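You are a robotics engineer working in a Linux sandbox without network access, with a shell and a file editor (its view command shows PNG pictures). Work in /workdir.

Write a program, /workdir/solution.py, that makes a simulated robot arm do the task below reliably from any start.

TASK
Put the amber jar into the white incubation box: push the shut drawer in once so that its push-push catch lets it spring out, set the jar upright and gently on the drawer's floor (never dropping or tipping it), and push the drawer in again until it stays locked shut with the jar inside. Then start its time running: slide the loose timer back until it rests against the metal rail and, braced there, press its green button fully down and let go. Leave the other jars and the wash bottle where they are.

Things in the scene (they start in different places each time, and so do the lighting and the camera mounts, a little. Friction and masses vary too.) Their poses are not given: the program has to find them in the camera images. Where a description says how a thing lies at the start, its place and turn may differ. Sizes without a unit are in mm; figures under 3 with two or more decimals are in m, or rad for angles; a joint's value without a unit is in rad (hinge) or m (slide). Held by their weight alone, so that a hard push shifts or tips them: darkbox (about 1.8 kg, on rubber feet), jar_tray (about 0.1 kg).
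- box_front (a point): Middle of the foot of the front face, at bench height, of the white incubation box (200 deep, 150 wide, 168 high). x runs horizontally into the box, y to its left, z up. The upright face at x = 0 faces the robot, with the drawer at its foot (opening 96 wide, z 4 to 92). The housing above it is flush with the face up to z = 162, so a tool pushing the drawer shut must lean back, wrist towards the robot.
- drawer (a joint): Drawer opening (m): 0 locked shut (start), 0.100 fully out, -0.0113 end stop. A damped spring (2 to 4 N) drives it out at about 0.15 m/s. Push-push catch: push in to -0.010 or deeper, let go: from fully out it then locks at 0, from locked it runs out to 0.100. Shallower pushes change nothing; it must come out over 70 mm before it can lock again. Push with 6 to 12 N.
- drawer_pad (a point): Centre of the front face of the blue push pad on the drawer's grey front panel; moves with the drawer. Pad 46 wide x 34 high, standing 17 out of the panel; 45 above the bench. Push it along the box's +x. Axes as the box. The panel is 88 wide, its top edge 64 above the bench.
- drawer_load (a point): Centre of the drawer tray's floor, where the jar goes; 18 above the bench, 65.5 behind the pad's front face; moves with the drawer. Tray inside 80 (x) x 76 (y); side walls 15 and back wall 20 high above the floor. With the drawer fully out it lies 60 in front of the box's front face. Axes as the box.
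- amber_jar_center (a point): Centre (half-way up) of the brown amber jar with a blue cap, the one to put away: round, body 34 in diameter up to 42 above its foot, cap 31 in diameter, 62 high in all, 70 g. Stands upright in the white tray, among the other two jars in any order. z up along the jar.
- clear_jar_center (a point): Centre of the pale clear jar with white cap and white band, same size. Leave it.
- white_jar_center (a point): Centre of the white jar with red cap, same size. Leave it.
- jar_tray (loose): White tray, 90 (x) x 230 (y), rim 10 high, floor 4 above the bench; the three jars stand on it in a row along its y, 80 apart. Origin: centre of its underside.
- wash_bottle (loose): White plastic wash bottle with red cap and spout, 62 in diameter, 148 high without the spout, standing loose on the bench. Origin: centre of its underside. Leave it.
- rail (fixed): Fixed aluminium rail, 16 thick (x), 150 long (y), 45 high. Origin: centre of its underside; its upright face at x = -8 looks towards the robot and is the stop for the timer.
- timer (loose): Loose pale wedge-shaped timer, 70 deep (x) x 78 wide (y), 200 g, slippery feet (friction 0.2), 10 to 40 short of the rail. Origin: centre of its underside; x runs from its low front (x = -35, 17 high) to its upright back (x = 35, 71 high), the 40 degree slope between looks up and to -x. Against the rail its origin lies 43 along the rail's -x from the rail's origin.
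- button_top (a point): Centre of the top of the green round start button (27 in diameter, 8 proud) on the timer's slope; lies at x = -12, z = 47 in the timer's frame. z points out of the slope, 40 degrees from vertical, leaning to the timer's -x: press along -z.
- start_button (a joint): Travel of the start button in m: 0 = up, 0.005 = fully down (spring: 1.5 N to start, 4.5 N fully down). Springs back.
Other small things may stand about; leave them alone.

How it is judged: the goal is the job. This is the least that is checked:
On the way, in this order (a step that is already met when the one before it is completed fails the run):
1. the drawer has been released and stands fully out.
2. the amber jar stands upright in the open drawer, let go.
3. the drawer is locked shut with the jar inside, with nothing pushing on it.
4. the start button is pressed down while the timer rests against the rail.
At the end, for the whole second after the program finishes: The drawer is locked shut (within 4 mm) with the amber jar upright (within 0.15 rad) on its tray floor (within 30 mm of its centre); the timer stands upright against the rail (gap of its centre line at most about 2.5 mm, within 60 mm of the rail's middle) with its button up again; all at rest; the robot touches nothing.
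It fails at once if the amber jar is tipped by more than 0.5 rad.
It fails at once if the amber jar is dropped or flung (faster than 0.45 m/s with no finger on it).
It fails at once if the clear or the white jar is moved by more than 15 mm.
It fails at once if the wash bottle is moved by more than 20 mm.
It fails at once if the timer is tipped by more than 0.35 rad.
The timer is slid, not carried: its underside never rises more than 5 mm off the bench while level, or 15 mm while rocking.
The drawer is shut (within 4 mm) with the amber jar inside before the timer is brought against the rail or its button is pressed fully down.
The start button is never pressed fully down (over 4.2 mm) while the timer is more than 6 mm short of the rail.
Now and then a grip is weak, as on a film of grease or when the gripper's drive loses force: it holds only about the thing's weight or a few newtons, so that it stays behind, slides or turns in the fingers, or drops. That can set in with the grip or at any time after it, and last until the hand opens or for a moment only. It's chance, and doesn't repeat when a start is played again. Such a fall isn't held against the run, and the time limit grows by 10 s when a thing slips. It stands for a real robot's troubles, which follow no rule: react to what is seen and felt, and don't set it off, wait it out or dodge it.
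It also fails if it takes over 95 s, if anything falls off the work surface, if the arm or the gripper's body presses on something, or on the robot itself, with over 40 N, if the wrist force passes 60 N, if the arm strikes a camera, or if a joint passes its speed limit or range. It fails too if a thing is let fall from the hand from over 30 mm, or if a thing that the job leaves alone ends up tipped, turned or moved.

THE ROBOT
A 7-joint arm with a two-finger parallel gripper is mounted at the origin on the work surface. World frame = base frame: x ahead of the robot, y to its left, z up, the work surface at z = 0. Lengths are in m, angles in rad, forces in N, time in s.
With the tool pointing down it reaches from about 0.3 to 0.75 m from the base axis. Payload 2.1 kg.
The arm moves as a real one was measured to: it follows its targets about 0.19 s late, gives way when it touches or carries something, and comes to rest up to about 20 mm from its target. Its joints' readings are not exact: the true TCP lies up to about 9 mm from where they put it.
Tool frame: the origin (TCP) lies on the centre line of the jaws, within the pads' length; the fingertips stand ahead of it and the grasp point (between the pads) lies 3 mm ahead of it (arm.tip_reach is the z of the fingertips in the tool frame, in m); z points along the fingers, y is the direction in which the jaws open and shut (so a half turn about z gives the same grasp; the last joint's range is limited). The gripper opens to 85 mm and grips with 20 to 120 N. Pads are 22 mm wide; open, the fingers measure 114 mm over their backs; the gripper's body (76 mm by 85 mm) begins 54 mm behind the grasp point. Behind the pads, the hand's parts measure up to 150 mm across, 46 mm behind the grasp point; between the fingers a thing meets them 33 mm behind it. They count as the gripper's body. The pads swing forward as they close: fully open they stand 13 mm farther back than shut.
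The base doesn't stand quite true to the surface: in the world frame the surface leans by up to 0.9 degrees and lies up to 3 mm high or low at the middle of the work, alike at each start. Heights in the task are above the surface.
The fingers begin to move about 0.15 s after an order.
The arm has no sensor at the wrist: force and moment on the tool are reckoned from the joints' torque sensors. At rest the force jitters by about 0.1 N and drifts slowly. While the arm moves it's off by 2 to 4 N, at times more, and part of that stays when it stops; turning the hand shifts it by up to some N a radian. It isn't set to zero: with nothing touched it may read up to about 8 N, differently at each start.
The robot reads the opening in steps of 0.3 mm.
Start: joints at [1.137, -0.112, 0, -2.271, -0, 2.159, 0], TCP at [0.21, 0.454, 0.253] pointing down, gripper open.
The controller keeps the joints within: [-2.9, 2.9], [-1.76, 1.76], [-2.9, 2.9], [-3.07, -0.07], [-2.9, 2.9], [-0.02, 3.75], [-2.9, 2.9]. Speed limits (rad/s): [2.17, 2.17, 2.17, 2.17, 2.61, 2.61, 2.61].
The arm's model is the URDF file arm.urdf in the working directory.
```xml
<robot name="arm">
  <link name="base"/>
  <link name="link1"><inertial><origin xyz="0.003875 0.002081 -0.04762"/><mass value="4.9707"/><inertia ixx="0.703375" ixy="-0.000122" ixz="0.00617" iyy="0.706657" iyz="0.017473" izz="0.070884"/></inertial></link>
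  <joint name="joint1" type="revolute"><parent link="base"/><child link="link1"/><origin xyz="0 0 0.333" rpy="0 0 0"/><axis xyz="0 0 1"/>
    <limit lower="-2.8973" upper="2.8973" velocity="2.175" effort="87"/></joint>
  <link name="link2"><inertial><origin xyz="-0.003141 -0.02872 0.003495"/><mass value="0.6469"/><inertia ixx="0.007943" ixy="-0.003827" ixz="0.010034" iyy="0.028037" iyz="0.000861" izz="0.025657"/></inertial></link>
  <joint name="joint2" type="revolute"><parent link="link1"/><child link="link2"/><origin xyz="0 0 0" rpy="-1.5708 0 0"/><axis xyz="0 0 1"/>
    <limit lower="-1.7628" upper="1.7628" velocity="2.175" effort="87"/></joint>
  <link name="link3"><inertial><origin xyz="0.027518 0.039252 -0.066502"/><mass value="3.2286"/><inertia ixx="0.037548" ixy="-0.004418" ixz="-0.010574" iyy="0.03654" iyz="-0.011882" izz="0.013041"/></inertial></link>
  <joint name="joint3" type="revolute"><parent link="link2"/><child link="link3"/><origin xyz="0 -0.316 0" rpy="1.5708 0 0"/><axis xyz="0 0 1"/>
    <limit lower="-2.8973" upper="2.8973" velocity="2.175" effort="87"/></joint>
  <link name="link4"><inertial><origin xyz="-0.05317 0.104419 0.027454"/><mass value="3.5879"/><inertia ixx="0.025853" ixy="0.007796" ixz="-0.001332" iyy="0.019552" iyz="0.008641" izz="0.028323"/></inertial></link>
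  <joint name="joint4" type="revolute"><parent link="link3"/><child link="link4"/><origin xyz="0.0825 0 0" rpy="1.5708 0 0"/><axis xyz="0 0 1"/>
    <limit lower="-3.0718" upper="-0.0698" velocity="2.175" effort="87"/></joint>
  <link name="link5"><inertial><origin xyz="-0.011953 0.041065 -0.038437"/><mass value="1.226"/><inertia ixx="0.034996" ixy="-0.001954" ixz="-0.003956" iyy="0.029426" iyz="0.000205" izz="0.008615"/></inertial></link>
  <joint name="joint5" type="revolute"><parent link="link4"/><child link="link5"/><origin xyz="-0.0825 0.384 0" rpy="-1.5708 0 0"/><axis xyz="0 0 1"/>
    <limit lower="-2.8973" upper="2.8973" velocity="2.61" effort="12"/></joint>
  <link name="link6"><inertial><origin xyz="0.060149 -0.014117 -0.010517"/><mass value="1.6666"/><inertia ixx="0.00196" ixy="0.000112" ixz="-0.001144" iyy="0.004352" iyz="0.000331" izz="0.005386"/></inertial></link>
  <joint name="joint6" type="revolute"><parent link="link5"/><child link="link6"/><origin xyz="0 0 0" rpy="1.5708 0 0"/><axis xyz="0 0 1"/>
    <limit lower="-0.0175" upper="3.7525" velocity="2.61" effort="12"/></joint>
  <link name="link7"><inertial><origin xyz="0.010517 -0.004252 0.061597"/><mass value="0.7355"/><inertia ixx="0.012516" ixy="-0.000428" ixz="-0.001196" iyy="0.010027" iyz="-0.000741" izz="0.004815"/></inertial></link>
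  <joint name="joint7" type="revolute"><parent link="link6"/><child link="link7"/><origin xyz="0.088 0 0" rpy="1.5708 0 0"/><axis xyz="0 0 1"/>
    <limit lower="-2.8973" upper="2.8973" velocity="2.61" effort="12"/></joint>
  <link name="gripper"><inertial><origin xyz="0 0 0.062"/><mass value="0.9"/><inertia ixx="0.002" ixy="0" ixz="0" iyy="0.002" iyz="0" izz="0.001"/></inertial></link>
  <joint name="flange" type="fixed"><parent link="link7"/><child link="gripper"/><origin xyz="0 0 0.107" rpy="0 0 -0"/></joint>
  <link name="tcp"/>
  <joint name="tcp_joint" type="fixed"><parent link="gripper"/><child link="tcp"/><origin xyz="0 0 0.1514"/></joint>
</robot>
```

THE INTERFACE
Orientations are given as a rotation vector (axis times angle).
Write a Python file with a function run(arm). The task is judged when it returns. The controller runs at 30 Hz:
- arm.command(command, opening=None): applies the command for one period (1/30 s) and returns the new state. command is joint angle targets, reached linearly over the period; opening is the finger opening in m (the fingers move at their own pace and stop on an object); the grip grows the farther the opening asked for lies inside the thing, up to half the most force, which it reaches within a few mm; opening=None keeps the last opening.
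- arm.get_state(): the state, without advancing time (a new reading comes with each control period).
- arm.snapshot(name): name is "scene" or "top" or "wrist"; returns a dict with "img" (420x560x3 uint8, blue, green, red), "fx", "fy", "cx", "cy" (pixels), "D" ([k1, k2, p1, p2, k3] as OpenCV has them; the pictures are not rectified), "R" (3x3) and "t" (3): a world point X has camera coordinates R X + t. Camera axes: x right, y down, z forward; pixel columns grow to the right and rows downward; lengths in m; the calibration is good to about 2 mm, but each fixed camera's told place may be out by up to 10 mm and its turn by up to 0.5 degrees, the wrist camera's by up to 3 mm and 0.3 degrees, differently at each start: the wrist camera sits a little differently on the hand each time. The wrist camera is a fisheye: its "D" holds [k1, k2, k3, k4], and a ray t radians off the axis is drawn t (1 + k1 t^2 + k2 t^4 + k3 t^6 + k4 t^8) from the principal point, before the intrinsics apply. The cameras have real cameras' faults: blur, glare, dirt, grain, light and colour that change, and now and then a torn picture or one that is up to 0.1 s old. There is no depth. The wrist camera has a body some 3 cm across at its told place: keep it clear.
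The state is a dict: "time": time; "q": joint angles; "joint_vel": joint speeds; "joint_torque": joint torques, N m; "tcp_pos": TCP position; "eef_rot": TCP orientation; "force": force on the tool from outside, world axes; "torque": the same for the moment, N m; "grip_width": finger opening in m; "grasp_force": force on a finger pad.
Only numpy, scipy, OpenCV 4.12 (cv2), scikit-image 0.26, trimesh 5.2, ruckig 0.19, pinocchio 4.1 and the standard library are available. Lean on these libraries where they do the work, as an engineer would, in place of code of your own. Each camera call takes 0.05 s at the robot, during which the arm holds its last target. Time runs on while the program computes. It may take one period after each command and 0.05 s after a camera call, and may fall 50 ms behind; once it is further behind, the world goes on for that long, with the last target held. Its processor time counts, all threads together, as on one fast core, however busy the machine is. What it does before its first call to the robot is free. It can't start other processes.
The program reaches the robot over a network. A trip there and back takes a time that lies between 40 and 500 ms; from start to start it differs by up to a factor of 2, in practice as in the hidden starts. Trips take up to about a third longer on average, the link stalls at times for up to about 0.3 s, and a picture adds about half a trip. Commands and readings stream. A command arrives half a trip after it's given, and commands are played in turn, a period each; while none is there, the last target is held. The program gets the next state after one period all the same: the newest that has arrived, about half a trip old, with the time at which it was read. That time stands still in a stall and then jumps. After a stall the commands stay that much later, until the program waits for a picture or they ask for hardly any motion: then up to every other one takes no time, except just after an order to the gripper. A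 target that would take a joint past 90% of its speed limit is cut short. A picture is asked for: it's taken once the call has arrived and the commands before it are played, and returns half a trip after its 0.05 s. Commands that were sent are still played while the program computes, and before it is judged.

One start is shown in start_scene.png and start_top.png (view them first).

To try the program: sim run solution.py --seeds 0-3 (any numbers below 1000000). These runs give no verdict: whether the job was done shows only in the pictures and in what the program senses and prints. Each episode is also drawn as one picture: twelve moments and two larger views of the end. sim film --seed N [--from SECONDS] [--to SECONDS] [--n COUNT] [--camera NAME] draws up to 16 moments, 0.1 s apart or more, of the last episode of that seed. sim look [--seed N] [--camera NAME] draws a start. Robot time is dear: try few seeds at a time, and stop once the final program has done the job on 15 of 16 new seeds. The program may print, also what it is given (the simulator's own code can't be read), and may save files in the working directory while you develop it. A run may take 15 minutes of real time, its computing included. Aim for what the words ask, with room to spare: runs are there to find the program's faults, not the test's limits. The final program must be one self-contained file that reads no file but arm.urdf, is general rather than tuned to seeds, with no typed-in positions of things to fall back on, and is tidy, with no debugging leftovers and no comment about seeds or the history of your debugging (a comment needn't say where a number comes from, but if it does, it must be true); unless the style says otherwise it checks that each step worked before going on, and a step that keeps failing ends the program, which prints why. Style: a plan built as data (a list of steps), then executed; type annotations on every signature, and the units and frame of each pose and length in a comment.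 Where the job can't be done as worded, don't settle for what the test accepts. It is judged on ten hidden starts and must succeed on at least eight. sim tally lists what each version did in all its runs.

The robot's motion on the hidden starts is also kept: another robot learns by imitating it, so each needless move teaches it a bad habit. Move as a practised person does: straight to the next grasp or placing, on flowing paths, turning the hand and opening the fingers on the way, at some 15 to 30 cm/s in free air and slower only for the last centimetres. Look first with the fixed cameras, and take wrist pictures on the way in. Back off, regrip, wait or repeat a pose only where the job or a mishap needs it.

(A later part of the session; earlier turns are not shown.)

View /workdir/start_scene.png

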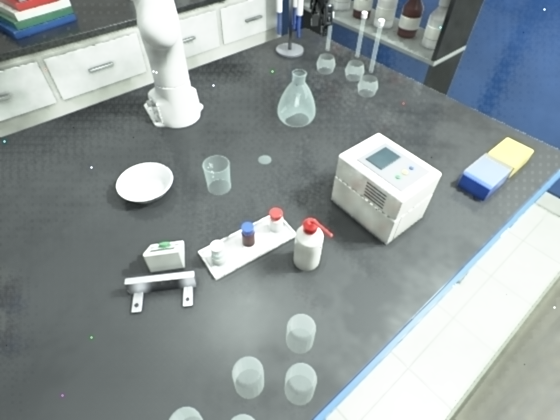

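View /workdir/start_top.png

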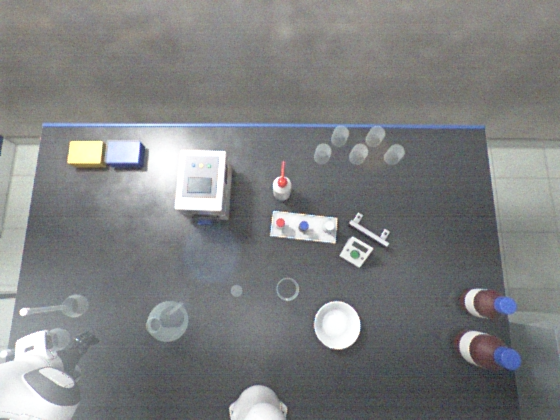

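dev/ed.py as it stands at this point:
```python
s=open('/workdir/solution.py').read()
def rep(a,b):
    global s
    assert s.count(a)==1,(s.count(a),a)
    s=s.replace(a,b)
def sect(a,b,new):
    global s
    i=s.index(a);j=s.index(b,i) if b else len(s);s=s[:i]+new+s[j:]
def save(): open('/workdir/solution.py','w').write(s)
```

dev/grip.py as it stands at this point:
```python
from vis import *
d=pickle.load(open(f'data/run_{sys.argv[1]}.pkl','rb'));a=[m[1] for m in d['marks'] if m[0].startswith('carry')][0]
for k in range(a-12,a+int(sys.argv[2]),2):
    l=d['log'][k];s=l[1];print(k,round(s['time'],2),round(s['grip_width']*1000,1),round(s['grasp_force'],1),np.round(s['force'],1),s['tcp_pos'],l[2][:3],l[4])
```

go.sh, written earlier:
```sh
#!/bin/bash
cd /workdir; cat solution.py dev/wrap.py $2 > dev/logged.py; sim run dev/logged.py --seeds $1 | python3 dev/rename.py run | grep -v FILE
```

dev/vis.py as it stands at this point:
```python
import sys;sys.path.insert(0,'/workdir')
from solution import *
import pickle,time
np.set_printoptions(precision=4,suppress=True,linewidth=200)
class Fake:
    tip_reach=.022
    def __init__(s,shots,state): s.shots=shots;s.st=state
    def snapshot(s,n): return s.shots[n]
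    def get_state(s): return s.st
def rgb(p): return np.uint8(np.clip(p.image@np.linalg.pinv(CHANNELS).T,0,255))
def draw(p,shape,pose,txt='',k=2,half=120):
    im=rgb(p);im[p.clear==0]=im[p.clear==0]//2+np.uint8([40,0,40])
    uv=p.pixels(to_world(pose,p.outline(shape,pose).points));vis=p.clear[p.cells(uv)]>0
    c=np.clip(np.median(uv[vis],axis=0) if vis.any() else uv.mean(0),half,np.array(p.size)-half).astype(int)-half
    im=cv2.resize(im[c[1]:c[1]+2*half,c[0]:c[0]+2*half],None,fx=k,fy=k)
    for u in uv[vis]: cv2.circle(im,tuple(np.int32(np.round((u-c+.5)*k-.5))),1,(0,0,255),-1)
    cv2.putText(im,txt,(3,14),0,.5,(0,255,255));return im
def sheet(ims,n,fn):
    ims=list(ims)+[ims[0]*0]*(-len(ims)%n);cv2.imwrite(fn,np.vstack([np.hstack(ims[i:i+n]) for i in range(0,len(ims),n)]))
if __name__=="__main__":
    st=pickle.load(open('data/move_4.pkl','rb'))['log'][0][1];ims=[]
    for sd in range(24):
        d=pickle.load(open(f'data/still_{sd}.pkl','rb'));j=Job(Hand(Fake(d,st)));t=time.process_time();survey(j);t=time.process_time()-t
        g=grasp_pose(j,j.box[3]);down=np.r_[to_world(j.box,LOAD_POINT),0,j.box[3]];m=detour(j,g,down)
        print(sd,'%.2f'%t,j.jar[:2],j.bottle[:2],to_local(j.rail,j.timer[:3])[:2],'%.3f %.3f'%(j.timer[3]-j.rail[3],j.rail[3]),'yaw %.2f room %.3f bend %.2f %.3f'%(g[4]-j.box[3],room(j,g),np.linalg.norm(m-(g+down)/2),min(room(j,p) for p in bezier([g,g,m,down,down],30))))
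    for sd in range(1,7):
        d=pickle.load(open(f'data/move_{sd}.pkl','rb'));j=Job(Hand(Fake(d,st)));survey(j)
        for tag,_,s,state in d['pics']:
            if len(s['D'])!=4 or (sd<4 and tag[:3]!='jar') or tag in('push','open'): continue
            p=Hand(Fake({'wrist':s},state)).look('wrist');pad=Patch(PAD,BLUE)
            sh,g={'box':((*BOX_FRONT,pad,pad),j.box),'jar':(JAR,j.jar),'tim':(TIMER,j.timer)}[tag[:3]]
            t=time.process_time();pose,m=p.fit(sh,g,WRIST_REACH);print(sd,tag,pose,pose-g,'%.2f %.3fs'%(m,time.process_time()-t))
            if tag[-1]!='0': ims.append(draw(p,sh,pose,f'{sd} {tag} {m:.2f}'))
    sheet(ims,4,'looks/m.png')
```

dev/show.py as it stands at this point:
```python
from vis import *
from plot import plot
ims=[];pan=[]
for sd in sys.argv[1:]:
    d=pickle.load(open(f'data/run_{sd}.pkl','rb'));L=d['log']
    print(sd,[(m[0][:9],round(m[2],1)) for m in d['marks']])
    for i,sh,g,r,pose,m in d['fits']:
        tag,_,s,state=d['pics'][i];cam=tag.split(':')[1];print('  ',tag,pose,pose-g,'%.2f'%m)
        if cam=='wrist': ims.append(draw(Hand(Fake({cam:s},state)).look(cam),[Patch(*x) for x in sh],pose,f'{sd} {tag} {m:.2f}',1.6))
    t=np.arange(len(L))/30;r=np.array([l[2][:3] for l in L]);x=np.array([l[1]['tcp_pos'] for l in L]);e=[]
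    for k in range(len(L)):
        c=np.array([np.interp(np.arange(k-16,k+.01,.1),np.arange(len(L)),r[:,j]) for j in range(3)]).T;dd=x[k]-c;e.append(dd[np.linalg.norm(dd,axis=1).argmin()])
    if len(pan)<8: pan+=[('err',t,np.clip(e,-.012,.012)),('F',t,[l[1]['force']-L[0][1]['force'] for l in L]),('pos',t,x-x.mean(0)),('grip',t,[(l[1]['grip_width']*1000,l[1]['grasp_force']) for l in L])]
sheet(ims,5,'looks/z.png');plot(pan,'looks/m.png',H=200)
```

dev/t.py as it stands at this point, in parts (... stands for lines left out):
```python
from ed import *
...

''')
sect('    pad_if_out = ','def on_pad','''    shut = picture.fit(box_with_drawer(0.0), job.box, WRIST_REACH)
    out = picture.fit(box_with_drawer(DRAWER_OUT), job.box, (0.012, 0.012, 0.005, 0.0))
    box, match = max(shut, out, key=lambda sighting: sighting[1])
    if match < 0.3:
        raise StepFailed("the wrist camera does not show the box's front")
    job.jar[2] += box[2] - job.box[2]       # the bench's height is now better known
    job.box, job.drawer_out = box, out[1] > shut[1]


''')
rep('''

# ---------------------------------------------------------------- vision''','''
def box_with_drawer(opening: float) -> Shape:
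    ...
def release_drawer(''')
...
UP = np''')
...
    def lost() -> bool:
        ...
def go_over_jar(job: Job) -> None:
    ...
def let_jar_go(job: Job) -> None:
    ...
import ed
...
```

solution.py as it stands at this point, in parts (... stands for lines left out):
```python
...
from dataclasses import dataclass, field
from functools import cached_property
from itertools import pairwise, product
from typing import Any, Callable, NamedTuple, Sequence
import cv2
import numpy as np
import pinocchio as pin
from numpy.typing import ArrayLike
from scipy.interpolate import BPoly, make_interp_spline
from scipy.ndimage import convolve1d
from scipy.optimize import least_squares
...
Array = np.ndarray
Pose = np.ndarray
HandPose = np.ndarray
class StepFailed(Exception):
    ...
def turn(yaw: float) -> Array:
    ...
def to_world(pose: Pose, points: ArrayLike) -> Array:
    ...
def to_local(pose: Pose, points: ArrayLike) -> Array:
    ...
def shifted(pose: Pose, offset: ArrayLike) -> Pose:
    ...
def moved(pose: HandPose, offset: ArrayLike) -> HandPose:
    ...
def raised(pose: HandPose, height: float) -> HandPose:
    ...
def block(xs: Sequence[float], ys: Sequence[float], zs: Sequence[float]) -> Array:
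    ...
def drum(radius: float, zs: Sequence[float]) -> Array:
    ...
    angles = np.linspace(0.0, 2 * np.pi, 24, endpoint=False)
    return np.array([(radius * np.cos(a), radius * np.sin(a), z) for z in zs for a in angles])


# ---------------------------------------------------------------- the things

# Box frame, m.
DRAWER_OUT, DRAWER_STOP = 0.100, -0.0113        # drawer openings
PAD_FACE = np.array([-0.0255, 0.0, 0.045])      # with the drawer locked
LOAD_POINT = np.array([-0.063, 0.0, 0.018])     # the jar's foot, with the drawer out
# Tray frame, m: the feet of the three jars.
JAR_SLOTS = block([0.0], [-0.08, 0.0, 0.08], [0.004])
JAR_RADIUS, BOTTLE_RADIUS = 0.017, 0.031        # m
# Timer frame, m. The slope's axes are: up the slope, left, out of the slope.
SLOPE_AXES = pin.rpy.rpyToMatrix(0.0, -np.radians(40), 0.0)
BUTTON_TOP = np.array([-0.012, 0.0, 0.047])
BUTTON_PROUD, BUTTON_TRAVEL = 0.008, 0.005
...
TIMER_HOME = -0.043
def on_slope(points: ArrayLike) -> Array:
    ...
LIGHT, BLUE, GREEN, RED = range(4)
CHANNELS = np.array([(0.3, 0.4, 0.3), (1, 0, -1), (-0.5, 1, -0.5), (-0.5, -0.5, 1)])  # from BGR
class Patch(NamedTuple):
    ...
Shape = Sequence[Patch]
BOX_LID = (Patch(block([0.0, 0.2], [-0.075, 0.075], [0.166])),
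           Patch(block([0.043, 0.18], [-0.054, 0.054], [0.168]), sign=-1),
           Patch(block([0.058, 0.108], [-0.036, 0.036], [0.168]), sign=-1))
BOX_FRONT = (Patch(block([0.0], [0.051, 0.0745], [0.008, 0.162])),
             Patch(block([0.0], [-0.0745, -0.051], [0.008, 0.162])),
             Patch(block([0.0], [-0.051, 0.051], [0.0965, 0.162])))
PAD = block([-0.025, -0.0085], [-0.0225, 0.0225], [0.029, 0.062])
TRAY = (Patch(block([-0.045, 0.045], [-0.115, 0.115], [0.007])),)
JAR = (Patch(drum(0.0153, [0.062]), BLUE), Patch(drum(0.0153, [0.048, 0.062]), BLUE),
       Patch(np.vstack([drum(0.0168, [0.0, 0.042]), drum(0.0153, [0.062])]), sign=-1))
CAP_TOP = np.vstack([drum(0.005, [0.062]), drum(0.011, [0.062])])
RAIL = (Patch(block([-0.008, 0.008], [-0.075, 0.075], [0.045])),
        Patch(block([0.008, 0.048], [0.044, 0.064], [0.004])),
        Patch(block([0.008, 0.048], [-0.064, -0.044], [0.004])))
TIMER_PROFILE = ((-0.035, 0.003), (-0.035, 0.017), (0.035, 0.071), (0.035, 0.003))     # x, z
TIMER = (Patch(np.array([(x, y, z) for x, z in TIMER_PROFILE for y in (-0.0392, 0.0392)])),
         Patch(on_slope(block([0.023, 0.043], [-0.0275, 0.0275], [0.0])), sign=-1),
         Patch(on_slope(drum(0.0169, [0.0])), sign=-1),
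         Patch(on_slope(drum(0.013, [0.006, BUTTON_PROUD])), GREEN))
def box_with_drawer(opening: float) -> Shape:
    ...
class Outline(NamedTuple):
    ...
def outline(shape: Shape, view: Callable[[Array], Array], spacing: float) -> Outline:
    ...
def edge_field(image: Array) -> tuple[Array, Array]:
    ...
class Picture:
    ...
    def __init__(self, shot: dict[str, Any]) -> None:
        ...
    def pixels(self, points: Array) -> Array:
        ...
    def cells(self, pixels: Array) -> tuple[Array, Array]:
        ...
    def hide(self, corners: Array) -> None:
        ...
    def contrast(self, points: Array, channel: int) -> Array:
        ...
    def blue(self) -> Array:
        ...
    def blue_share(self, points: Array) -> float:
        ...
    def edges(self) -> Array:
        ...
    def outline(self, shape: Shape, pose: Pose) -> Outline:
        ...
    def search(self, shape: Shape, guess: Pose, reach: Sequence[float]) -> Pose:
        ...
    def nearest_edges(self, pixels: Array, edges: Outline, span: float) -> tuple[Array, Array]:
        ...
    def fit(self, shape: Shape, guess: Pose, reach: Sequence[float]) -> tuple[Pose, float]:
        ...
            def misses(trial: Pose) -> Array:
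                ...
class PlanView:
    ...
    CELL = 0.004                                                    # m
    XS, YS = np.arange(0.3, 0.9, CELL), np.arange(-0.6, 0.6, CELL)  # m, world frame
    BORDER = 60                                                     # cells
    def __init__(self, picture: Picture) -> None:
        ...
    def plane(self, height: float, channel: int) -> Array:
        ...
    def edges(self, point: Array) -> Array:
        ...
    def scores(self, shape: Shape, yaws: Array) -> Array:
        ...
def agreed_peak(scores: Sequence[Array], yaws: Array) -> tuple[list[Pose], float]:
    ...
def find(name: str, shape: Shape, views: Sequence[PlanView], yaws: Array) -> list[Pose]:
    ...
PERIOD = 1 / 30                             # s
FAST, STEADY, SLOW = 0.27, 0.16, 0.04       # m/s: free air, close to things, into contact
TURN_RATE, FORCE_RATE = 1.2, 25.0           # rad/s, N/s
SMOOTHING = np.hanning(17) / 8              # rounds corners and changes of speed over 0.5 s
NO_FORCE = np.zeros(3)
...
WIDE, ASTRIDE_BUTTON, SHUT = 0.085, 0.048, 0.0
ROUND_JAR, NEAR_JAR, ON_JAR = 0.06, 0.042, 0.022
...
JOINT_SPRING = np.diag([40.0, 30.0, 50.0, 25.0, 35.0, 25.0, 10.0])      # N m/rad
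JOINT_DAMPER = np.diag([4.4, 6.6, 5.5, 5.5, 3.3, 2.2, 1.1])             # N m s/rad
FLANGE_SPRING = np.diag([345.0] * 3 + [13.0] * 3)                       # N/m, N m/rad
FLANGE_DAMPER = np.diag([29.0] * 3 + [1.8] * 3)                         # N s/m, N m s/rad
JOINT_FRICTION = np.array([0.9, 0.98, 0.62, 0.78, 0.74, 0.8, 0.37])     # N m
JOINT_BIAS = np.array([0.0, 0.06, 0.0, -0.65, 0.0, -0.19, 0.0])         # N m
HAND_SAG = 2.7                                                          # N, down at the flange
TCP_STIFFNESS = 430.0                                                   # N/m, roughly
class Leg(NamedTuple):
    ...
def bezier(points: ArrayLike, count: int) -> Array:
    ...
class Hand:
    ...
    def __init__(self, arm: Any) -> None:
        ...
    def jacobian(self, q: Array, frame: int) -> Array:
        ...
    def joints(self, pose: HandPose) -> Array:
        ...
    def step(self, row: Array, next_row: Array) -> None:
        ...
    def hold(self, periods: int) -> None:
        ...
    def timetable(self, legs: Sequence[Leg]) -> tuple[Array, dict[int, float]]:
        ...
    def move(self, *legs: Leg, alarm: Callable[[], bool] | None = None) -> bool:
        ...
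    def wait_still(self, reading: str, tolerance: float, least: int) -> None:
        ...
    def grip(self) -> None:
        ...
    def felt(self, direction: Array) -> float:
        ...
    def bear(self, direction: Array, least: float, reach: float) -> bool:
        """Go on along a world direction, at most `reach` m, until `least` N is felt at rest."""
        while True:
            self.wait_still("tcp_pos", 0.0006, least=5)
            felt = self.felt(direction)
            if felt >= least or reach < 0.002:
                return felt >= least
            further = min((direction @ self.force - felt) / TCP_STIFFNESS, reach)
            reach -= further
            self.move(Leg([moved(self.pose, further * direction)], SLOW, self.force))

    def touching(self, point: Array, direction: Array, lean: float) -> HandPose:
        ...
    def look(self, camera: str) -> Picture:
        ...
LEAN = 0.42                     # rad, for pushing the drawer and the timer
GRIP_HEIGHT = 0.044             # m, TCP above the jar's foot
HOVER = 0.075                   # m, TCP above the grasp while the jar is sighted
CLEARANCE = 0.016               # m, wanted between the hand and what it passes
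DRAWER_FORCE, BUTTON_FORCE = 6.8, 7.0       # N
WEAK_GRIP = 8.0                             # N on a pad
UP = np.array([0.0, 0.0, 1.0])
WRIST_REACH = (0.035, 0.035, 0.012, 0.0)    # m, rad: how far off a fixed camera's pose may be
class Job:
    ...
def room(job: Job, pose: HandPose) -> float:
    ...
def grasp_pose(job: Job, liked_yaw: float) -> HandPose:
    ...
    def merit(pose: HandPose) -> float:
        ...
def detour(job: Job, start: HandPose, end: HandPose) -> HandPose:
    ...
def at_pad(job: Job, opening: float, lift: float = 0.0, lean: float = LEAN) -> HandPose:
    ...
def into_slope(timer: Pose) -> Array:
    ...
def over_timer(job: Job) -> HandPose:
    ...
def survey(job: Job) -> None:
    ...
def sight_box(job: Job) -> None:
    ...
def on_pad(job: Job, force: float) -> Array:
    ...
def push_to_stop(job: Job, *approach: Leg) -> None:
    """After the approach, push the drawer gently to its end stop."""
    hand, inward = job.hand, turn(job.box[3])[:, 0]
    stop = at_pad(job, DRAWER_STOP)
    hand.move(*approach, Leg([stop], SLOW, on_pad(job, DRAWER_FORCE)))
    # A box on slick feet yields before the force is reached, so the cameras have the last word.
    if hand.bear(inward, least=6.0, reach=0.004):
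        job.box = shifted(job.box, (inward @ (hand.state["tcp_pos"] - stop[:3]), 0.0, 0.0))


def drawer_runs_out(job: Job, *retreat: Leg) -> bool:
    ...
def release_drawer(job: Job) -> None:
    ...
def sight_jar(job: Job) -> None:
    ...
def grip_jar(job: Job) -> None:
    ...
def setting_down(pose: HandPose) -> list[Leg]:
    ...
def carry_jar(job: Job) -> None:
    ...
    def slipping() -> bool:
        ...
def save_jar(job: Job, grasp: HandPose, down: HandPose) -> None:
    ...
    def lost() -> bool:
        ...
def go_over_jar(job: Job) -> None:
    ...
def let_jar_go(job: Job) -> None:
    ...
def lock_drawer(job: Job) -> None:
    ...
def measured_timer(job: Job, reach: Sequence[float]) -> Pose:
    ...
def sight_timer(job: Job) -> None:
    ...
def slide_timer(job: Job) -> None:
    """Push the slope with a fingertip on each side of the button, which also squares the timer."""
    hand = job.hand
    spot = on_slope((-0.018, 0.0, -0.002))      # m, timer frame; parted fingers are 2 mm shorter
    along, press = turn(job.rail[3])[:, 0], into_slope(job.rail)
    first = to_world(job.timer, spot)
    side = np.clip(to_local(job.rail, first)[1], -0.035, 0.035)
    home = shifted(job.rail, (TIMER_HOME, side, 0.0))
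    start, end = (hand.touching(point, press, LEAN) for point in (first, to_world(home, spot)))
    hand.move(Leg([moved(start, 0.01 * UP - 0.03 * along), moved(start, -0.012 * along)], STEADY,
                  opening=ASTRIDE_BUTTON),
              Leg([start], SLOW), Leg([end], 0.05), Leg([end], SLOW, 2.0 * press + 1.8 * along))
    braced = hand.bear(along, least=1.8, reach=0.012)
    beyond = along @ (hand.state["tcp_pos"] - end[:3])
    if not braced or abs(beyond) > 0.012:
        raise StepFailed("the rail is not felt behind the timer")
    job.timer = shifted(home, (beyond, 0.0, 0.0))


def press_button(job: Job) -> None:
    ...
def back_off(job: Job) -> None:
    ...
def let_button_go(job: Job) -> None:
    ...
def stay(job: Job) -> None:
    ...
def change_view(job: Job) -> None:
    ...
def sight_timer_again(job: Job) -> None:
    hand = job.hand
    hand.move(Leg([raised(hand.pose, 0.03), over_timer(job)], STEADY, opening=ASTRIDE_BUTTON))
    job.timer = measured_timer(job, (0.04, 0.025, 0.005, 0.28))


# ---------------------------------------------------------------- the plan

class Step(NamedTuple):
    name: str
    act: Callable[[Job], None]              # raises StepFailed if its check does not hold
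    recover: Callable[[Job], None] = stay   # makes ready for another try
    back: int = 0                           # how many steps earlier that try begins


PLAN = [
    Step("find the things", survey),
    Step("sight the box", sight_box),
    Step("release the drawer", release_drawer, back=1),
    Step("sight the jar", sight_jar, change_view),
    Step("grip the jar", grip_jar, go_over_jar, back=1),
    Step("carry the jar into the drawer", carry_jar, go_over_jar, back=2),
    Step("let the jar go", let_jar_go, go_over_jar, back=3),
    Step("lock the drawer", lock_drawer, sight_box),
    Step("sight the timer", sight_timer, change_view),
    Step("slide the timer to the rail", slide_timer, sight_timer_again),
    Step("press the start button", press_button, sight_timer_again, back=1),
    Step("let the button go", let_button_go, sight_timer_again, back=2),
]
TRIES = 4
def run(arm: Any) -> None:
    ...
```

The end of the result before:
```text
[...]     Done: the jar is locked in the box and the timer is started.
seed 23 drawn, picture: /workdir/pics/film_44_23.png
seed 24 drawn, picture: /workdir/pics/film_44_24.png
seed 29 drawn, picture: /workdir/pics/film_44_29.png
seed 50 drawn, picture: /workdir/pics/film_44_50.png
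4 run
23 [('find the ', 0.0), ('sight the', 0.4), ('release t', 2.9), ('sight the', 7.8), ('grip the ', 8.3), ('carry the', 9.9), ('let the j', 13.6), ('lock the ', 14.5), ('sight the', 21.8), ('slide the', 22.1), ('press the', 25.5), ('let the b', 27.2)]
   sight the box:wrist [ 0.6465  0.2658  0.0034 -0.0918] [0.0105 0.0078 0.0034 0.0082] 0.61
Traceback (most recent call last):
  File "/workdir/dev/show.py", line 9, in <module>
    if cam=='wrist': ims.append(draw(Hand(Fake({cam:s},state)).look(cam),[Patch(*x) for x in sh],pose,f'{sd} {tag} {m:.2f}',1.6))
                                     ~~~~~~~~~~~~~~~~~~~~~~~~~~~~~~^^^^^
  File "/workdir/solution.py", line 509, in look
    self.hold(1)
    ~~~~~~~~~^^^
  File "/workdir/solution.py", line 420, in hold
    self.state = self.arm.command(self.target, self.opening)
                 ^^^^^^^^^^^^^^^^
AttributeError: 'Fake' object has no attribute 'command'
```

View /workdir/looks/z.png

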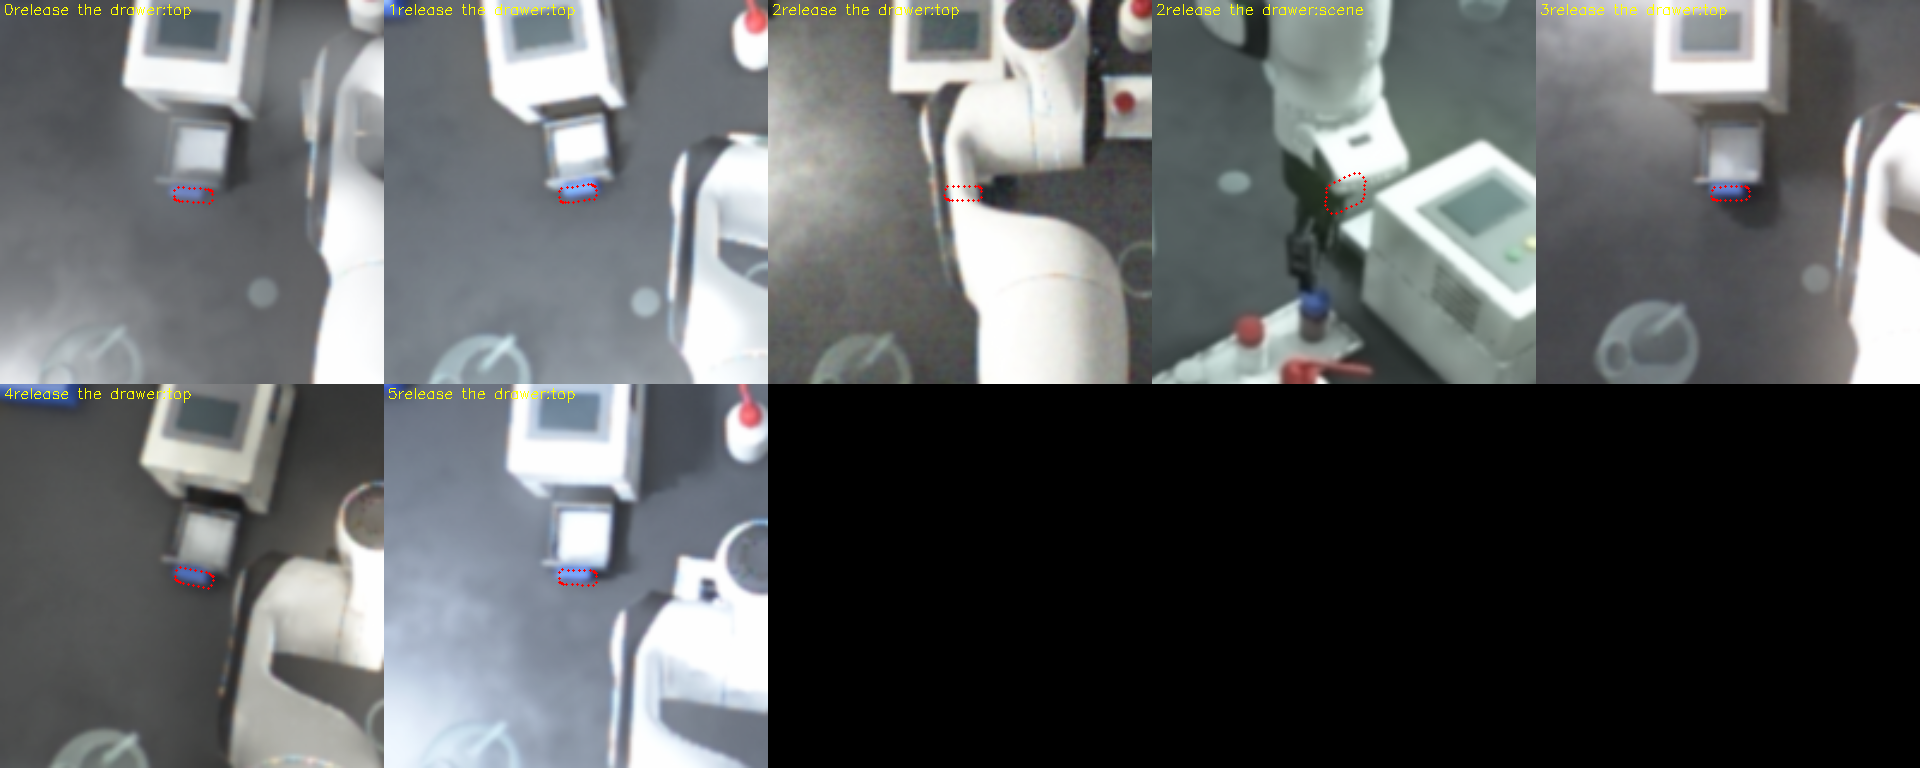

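```bash
cd /workdir; sed -i 's/^    def get_state(s): return s.st/&\n    def command(s,*a): return s.st/' dev/vis.py; sed -i "s/if cam=='wrist': ims/if cam=='wrist' and r[0]!=.012: ims/; s/sheet(ims,5/sheet(ims,4/" dev/show.py; python3 dev/show.py 23 24 29 50 | grep -v "find the things"
```

View /workdir/looks/z.png

```text
23 [('find the ', 0.0), ('sight the', 0.4), ('release t', 2.9), ('sight the', 7.8), ('grip the ', 8.3), ('carry the', 9.9), ('let the j', 13.6), ('lock the ', 14.5), ('sight the', 21.8), ('slide the', 22.1), ('press the', 25.5), ('let the b', 27.2)]
   sight the box:wrist [ 0.6465  0.2658  0.0034 -0.0918] [0.0105 0.0078 0.0034 0.0082] 0.61
   sight the box:wrist [ 0.6458  0.2657  0.0037 -0.0932] [0.0098 0.0077 0.0037 0.0068] 0.30
   sight the jar:wrist [ 0.61   -0.1693  0.0073 -0.0003] [ 0.01   -0.0036 -0.0001 -0.0003] 0.79
   sight the timer:wrist [ 0.5204 -0.3828  0.0069 -0.3411] [ 0.0047 -0.0016  0.0069  0.015 ] 0.74
   let the button go:wrist [ 0.5543 -0.3954  0.0078 -0.3687] [-0.0031  0.0024  0.0009  0.0009] 0.74
24 [('find the ', 0.0), ('sight the', 0.7), ('release t', 3.6), ('sight the', 7.6), ('grip the ', 7.9), ('carry the', 9.7), ('let the j', 12.3), ('lock the ', 13.3), ('sight the', 20.1), ('slide the', 20.4), ('press the', 22.7), ('let the b', 24.4)]
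   sight the box:wrist [ 0.6754  0.1419 -0.0005  0.0162] [ 0.0114 -0.0021 -0.0005  0.0162] 0.71
   sight the box:wrist [ 0.6748  0.1419 -0.0002  0.011 ] [ 0.0108 -0.0021 -0.0002  0.011 ] 0.40
   sight the jar:wrist [ 0.5582  0.01    0.003  -0.0001] [ 0.0163 -0.0191 -0.0004 -0.0001] 0.67
   sight the timer:wrist [ 0.5175 -0.3565  0.0028 -0.6792] [ 0.0035 -0.0121  0.0028  0.001 ] 0.41
   let the button go:wrist [ 0.5318 -0.3674  0.0028 -0.662 ] [-0.0013  0.0014  0.      0.0098] 0.80
29 [('find the ', 0.0), ('sight the', 0.5), ('release t', 3.0), ('sight the', 7.5), ('grip the ', 7.8), ('carry the', 9.8), ('let the j', 13.2), ('lock the ', 14.1), ('sight the', 21.2), ('slide the', 21.4), ('press the', 23.4), ('let the b', 25.1)]
   sight the box:wrist [ 0.6344  0.243   0.0018 -0.0512] [ 0.0084  0.011   0.0018 -0.0012] 0.53
   sight the box:wrist [ 0.6381  0.2415 -0.001  -0.0561] [ 0.0121  0.0095 -0.001  -0.0061] 0.27
   sight the jar:wrist [ 0.4941 -0.1002  0.0045  0.0005] [-0.0039 -0.0042 -0.0013  0.0005] 0.84
   sight the timer:wrist [ 0.4816 -0.3528  0.0065 -0.4666] [-0.0012 -0.0006  0.0065  0.0051] 0.90
   let the button go:wrist [ 0.4938 -0.3573  0.0067 -0.4245] [-0.0011  0.0007  0.0002  0.0041] 0.96
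50 [('find the ', 0.0), ('sight the', 0.5), ('release t', 3.1), ('sight the', 7.7), ('grip the ', 8.1), ('carry the', 9.8), ('let the j', 13.1), ('lock the ', 14.1), ('sight the', 21.1), ('slide the', 21.3), ('press the', 23.6), ('let the b', 25.4)]
   sight the box:wrist [0.6789 0.2383 0.003  0.1401] [ 0.0149  0.0123  0.003  -0.0099] 0.70
   sight the box:wrist [0.6788 0.2379 0.0032 0.1527] [0.0148 0.0119 0.0032 0.0027] 0.39
   sight the jar:wrist [ 0.5317 -0.1029  0.0053  0.0003] [ 0.0117 -0.0029 -0.0017  0.0003] 0.88
   sight the timer:wrist [ 0.5372 -0.3614  0.0049 -0.6152] [ 0.0085 -0.0006  0.0049  0.0074] 0.96
   let the button go:wrist [ 0.5589 -0.3757  0.0048 -0.6054] [-0.0004  0.001  -0.0001  0.0026] 0.94
```

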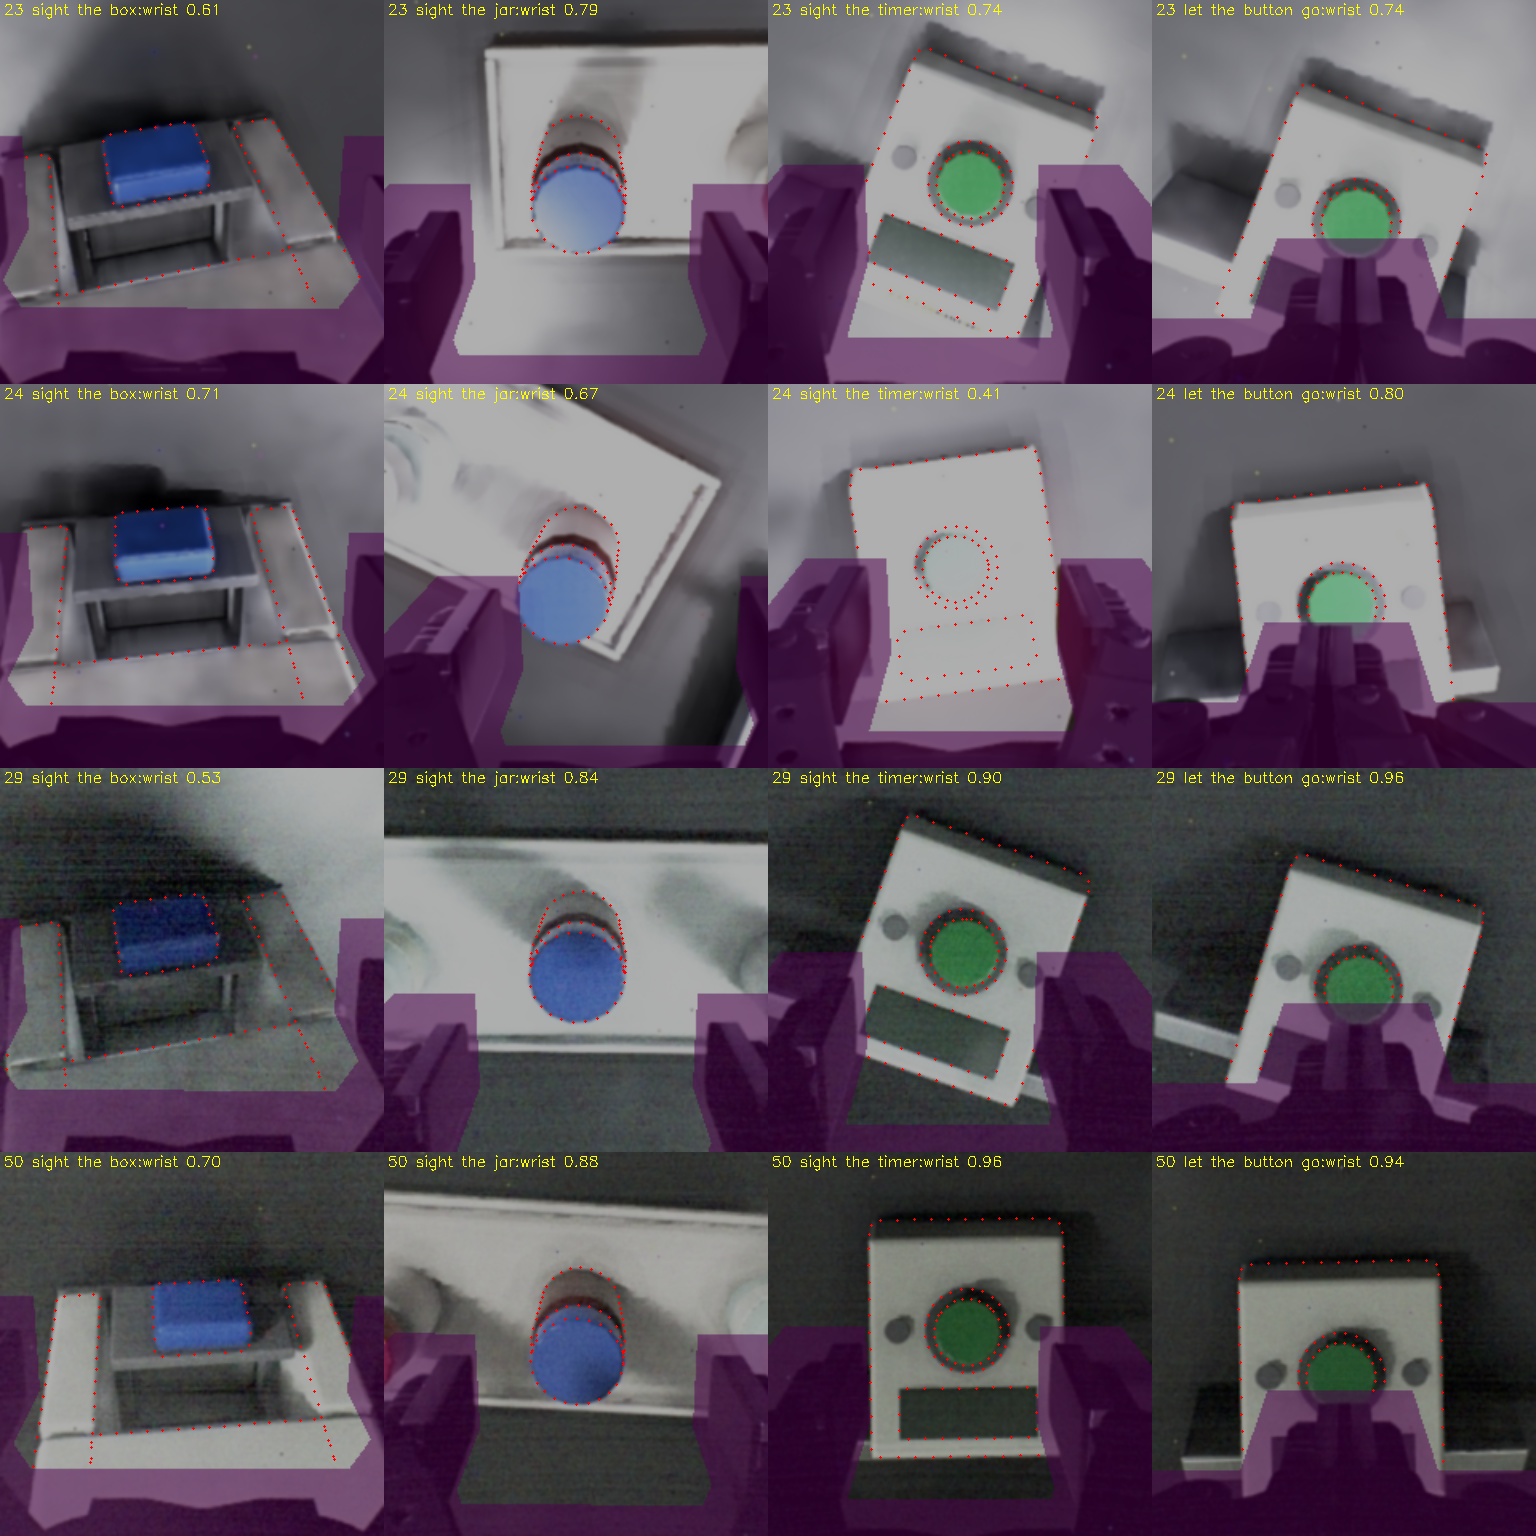

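```bash
cd /workdir; cat > dev/t.py <<'E'
from ed import *
rep('''    stop = at_pad(job, DRAWER_STOP)
    hand.move(*approach, Leg([stop], SLOW, on_pad(job, DRAWER_FORCE)))
''','''    hand.move(*approach, Leg([at_pad(job, DRAWER_CATCH)], 0.03, on_pad(job, DRAWER_FORCE)))
''')
rep('''        job.box = shifted(job.box, (inward @ (hand.state["tcp_pos"] - stop[:3]), 0.0, 0.0))''','''        beyond = inward @ (hand.state["tcp_pos"] - at_pad(job, DRAWER_STOP)[:3])
        job.box = shifted(job.box, (beyond, 0.0, 0.0))''')
rep('least=6.0, reach=0.004','least=6.0, reach=0.006')
rep('DRAWER_OUT, DRAWER_STOP = 0.100, -0.0113        # drawer openings','DRAWER_OUT, DRAWER_CATCH, DRAWER_STOP = 0.100, -0.010, -0.0113      # drawer openings')
rep('further = min((direction @ self.force - felt) / TCP_STIFFNESS, reach)','further = min(0.002 + max(direction @ self.force - felt, 0) / TCP_STIFFNESS, reach)')
rep('''    job.jar[2] += box[2] - job.box[2]       # the bench's height is now better known
''','''    for pose in (job.jar, job.timer, job.rail):     # the bench's height is now better known
        pose[2] += box[2] - job.box[2]
''')
rep('Leg([end], 0.05), Leg([end], SLOW, 2.0 * press + 1.8 * along))','Leg([end], 0.05),\n              Leg([moved(end, 0.002 * along)], SLOW, 2.0 * press + 1.8 * along))')
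save()
E
python3 dev/t.py
cat > dev/inspect.txt <<'E'

def _insp(j):
    j.hand.move(Leg([raised(j.hand.pose,.08),at_pad(j,.07,lift=.1),at_pad(j,.03,lift=.085,lean=.62)],FAST,opening=WIDE));j.hand.look('wrist')
PLAN.append(_w(Step('inspect',_insp)))
E
inj(){ cat <<E

_c=_Arm.command
def _cmd(s,c,o=None):
    m=[x for x in _D['marks'] if x[0].startswith('carry')]
    if len(m)==1 and $1<=len(_D['log'])-m[0][1]<$2 and o==ON_JAR: o=$3
    return _c(s,c,o)
_Arm.command=_cmd
E
}
(inj -4 12 0.0345; cat dev/inspect.txt) > dev/i1.txt
(inj 24 30 0.036; cat dev/inspect.txt) > dev/i2.txt
(cat <<'E'

_p=push_to_stop;_n=[0]
def push_to_stop(job,*a):
    _n[0]+=1
    if _n[0] in(1,3): job.hand.move(*a,Leg([at_pad(job,0.)],SLOW,on_pad(job,4.)));job.hand.hold(8)
    else: _p(job,*a)
_b=Hand.bear;_k=[0]
def _bear(s,*a,**k):
    r=_b(s,*a,**k)
    if _D['marks'][-1][0].startswith('press') and not _k[0]: _k[0]=1;return False
    return r
Hand.bear=_bear
E
cat dev/inspect.txt) > dev/i3.txt
dev/go.sh 13 dev/i1.txt; dev/go.sh 12 dev/i2.txt; dev/go.sh 11 dev/i3.txt; python3 dev/grip.py 13 70; python3 -c "
import pickle,cv2,numpy as np
cv2.imwrite('looks/z.png',np.hstack([pickle.load(open(f'data/run_{s}.pkl','rb'))['pics'][-1][2]['img'] for s in (13,12,11)]))"
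```

View /workdir/looks/z.png

```text
seed 13: ran (36.35 s, 0.55 s of it while the program computed)
  peaks (forces smoothed over 0.04 s; joint_speed as a share of its limit): {'wrist_N': 12.59, 'joint_speed': 0.46}
  printed:
       felt release the  7.1 sensed 7.5 pad 7.1 err [-0.1 -0.3 -0. ]
       felt carry the ja 7.0 sensed 7.6 pad 120.5 err [ 1.  -0.9  8.2]
    Could not carry the jar into the drawer (try 1): the jar slipped in the fingers.
       felt carry the ja 4.0 sensed 4.5 pad 119.6 err [0.5 1.  1.6]
       felt lock the dra 7.6 sensed 8.2 pad 7.6 err [ 1.3 -1.8 -0.2]
       felt slide the ti 6.3 sensed 6.3 pad 7.8 err [-1.1  0.5 -0.4]
       felt press the st 12.5 sensed 13.0 pad 12.5 err [ 0.2 -0.4 -0. ]
    Done: the jar is locked in the box and the timer is started.
seed 13 drawn, picture: /workdir/pics/film_45_13.png
1 run
seed 12: ran (32.41 s, 0.52 s of it while the program computed)
  peaks (forces smoothed over 0.04 s; joint_speed as a share of its limit): {'wrist_N': 12.81, 'joint_speed': 0.39}
  printed:
       felt release the  9.4 sensed 9.4 pad 9.4 err [ 0.1 -0.2 -0.6]
       felt carry the ja 6.0 sensed 7.4 pad 115.2 err [ 1.1 -0.   4.2]
       felt lock the dra 9.4 sensed 10.9 pad 9.4 err [ 1.  -1.9 -0.2]
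       felt slide the ti 5.5 sensed 5.5 pad 7.1 err [-2.1 -1.9 -0.3]
       felt press the st 12.8 sensed 13.0 pad 12.8 err [-1.1 -2.6  0.2]
    Done: the jar is locked in the box and the timer is started.
seed 12 drawn, picture: /workdir/pics/film_46_12.png
1 run
seed 11: ran (53.03 s, 0.75 s of it while the program computed)
  peaks (forces smoothed over 0.04 s; joint_speed as a share of its limit): {'wrist_N': 14.87, 'joint_speed': 0.45}
  printed:
    Could not release the drawer (try 1): the drawer did not come out.
       felt release the  9.8 sensed 10.9 pad 9.8 err [-2.5  0.1 -0.3]
       felt carry the ja 3.9 sensed 5.6 pad 120.1 err [-0.8  0.6 -1.6]
    Could not lock the drawer (try 1): the drawer came out again.
       felt lock the dra 12.0 sensed 14.3 pad 12.0 err [-2.4 -0.5  0.1]
       felt slide the ti 8.9 sensed 8.9 pad 11.8 err [-5.   2.2 -0.3]
       felt press the st 12.7 sensed 12.7 pad 13.2 err [-0.4 -0.4  0.2]
    Could not press the start button (try 1): the button is not felt to reach its stop.
       felt slide the ti 11.0 sensed 11.0 pad 13.2 err [-5.2  2.1 -0.4]
       felt press the st 12.9 sensed 13.6 pad 12.9 err [-0.5 -0.6  0.2]
    Done: the jar is locked in the box and the timer is started.
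seed 11 drawn, picture: /workdir/pics/film_47_11.png
1 run
232 9.35 44.2 0.0 [1.5 6.4 1.6] [0.5013 0.0592 0.0496] [0.5006 0.0599 0.0493] 0.0245
234 9.43 42.0 0.0 [1.6 6.4 1.6] [0.5012 0.0592 0.0495] [0.5006 0.0599 0.0493] 0.022
236 9.48 40.7 0.0 [1.5 6.4 1.6] [0.5012 0.0592 0.0495] [0.5006 0.0599 0.0493] 0.022
238 9.53 37.5 0.0 [1.5 6.3 1.7] [0.5012 0.0592 0.0495] [0.5006 0.0599 0.0493] 0.022
240 9.61 32.4 47.1 [1.3 6.9 6.5] [0.5015 0.0592 0.0497] [0.5006 0.0599 0.0493] 0.022
242 9.69 32.1 59.8 [2.3 6.3 4.7] [0.502  0.0592 0.0498] [0.5006 0.0599 0.0493] 0.022
244 9.76 32.1 59.6 [2.5 6.7 3.8] [0.502  0.0592 0.0498] [0.5006 0.0599 0.0494] 0.0345
246 9.82 32.1 59.6 [2.5 6.8 3.8] [0.502  0.0592 0.0498] [0.5006 0.0599 0.0498] 0.0345
248 9.89 32.1 59.6 [2.6 6.8 3.9] [0.502  0.0592 0.0498] [0.5006 0.0599 0.0515] 0.0345
250 9.96 32.1 59.6 [2.6 6.8 3.9] [0.502  0.0592 0.0498] [0.5006 0.0599 0.0552] 0.0345
252 9.99 32.1 59.6 [2.6 6.8 3.9] [0.502  0.0592 0.0498] [0.5006 0.0599 0.0615] 0.0345
254 10.09 34.0 0.0 [2.5 6.8 2.5] [0.502  0.0592 0.0498] [0.5006 0.0599 0.0698] 0.0345
256 10.15 34.3 0.0 [2.3 7.1 1.2] [0.5021 0.0593 0.0506] [0.5006 0.0599 0.0789] 0.022
258 10.22 34.3 0.0 [2.4 7.9 0.3] [0.502  0.0592 0.0542] [0.5006 0.0599 0.0851] 0.022
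260 10.29 34.3 0.0 [2.2 7.7 0.4] [0.502  0.0592 0.0603] [0.5006 0.0599 0.0879] 0.022
262 10.36 34.3 0.0 [1.4 6.4 1.3] [0.5019 0.0592 0.0686] [0.5006 0.0599 0.0879] 0.022
264 10.43 34.3 0.0 [1.3 6.3 1.9] [0.5015 0.0592 0.0774] [0.5006 0.0599 0.0879] 0.022
266 10.47 34.0 0.0 [2.2 6.1 1.5] [0.501  0.0591 0.0825] [0.5006 0.0599 0.0879] 0.022
268 10.55 27.7 59.2 [2.2 6.8 1.7] [0.5005 0.0591 0.0865] [0.5006 0.0599 0.0879] 0.022
270 10.62 27.7 59.1 [2.7 6.3 0. ] [0.5002 0.059  0.0866] [0.5006 0.0599 0.0879] 0.022
272 10.68 27.7 59.1 [2.9 7.  0.6] [0.4993 0.0589 0.0857] [0.5006 0.0599 0.0879] 0.022
274 10.75 27.7 59.9 [2.3 8.8 5.9] [0.4983 0.0588 0.0847] [0.5006 0.0599 0.088 ] 0.022
276 10.82 27.7 59.4 [2.9 8.4 2.6] [0.4983 0.0588 0.0847] [0.5006 0.0599 0.0881] 0.022
278 10.88 27.7 59.5 [3.2 8.6 2.7] [0.4983 0.0588 0.0847] [0.5006 0.0599 0.0878] 0.022
280 10.88 27.7 59.5 [3.2 8.6 2.7] [0.4983 0.0588 0.0847] [0.5006 0.0599 0.0869] 0.022
282 11.01 27.7 59.2 [2.8 8.3 0.5] [0.4987 0.0588 0.0854] [0.5006 0.0599 0.0854] 0.022
284 11.07 27.7 59.2 [2.1 7.6 0.1] [0.499  0.0589 0.0859] [0.5006 0.0599 0.0833] 0.022
286 11.15 27.7 59.2 [ 1.6  7.9 -0.2] [0.4991 0.0589 0.0861] [0.5006 0.0599 0.0812] 0.022
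288 11.22 27.7 59.2 [1.5 7.7 0.1] [0.499  0.0589 0.0861] [0.5006 0.0599 0.0793] 0.022
290 11.28 27.7 59.2 [1.7 8.4 0.8] [0.4995 0.0589 0.0856] [0.5006 0.0599 0.078 ] 0.022
292 11.35 27.7 60.1 [ 0.4  6.2 10.5] [0.5003 0.059  0.0846] [0.5006 0.0599 0.0772] 0.022
294 11.43 27.7 59.6 [0.2 6.4 6.1] [0.501  0.059  0.0847] [0.5006 0.0599 0.0767] 0.022
296 11.48 27.7 59.7 [-0.4  7.1  6.5] [0.5013 0.059  0.0847] [0.5006 0.0599 0.0765] 0.022
298 11.55 27.7 59.8 [-0.7  6.6  6.7] [0.5015 0.059  0.0847] [0.5006 0.0599 0.0764] 0.022
300 11.61 27.7 59.9 [-0.9  6.8  7.7] [0.5016 0.059  0.0847] [0.5006 0.0599 0.0764] 0.022
302 11.62 27.7 60.0 [-0.9  6.6  8.1] [0.5015 0.059  0.0846] [0.5006 0.0599 0.0763] 0.022
304 11.74 27.7 60.1 [-1.   6.6  9.6] [0.5015 0.059  0.0846] [0.5006 0.0599 0.0763] 0.022
306 11.81 27.7 60.2 [-1.   6.4 10.3] [0.5015 0.059  0.0846] [0.5006 0.0599 0.0763] 0.022
308 11.89 27.7 60.2 [-0.8  6.4 10.5] [0.5015 0.059  0.0846] [0.5006 0.0599 0.0763] 0.022
310 11.96 27.7 60.2 [-0.8  6.4 10.7] [0.5015 0.059  0.0845] [0.5006 0.0599 0.0764] 0.06
312 12.01 27.7 60.3 [-0.8  6.5 10.7] [0.5015 0.059  0.0846] [0.5006 0.0599 0.0764] 0.06
```

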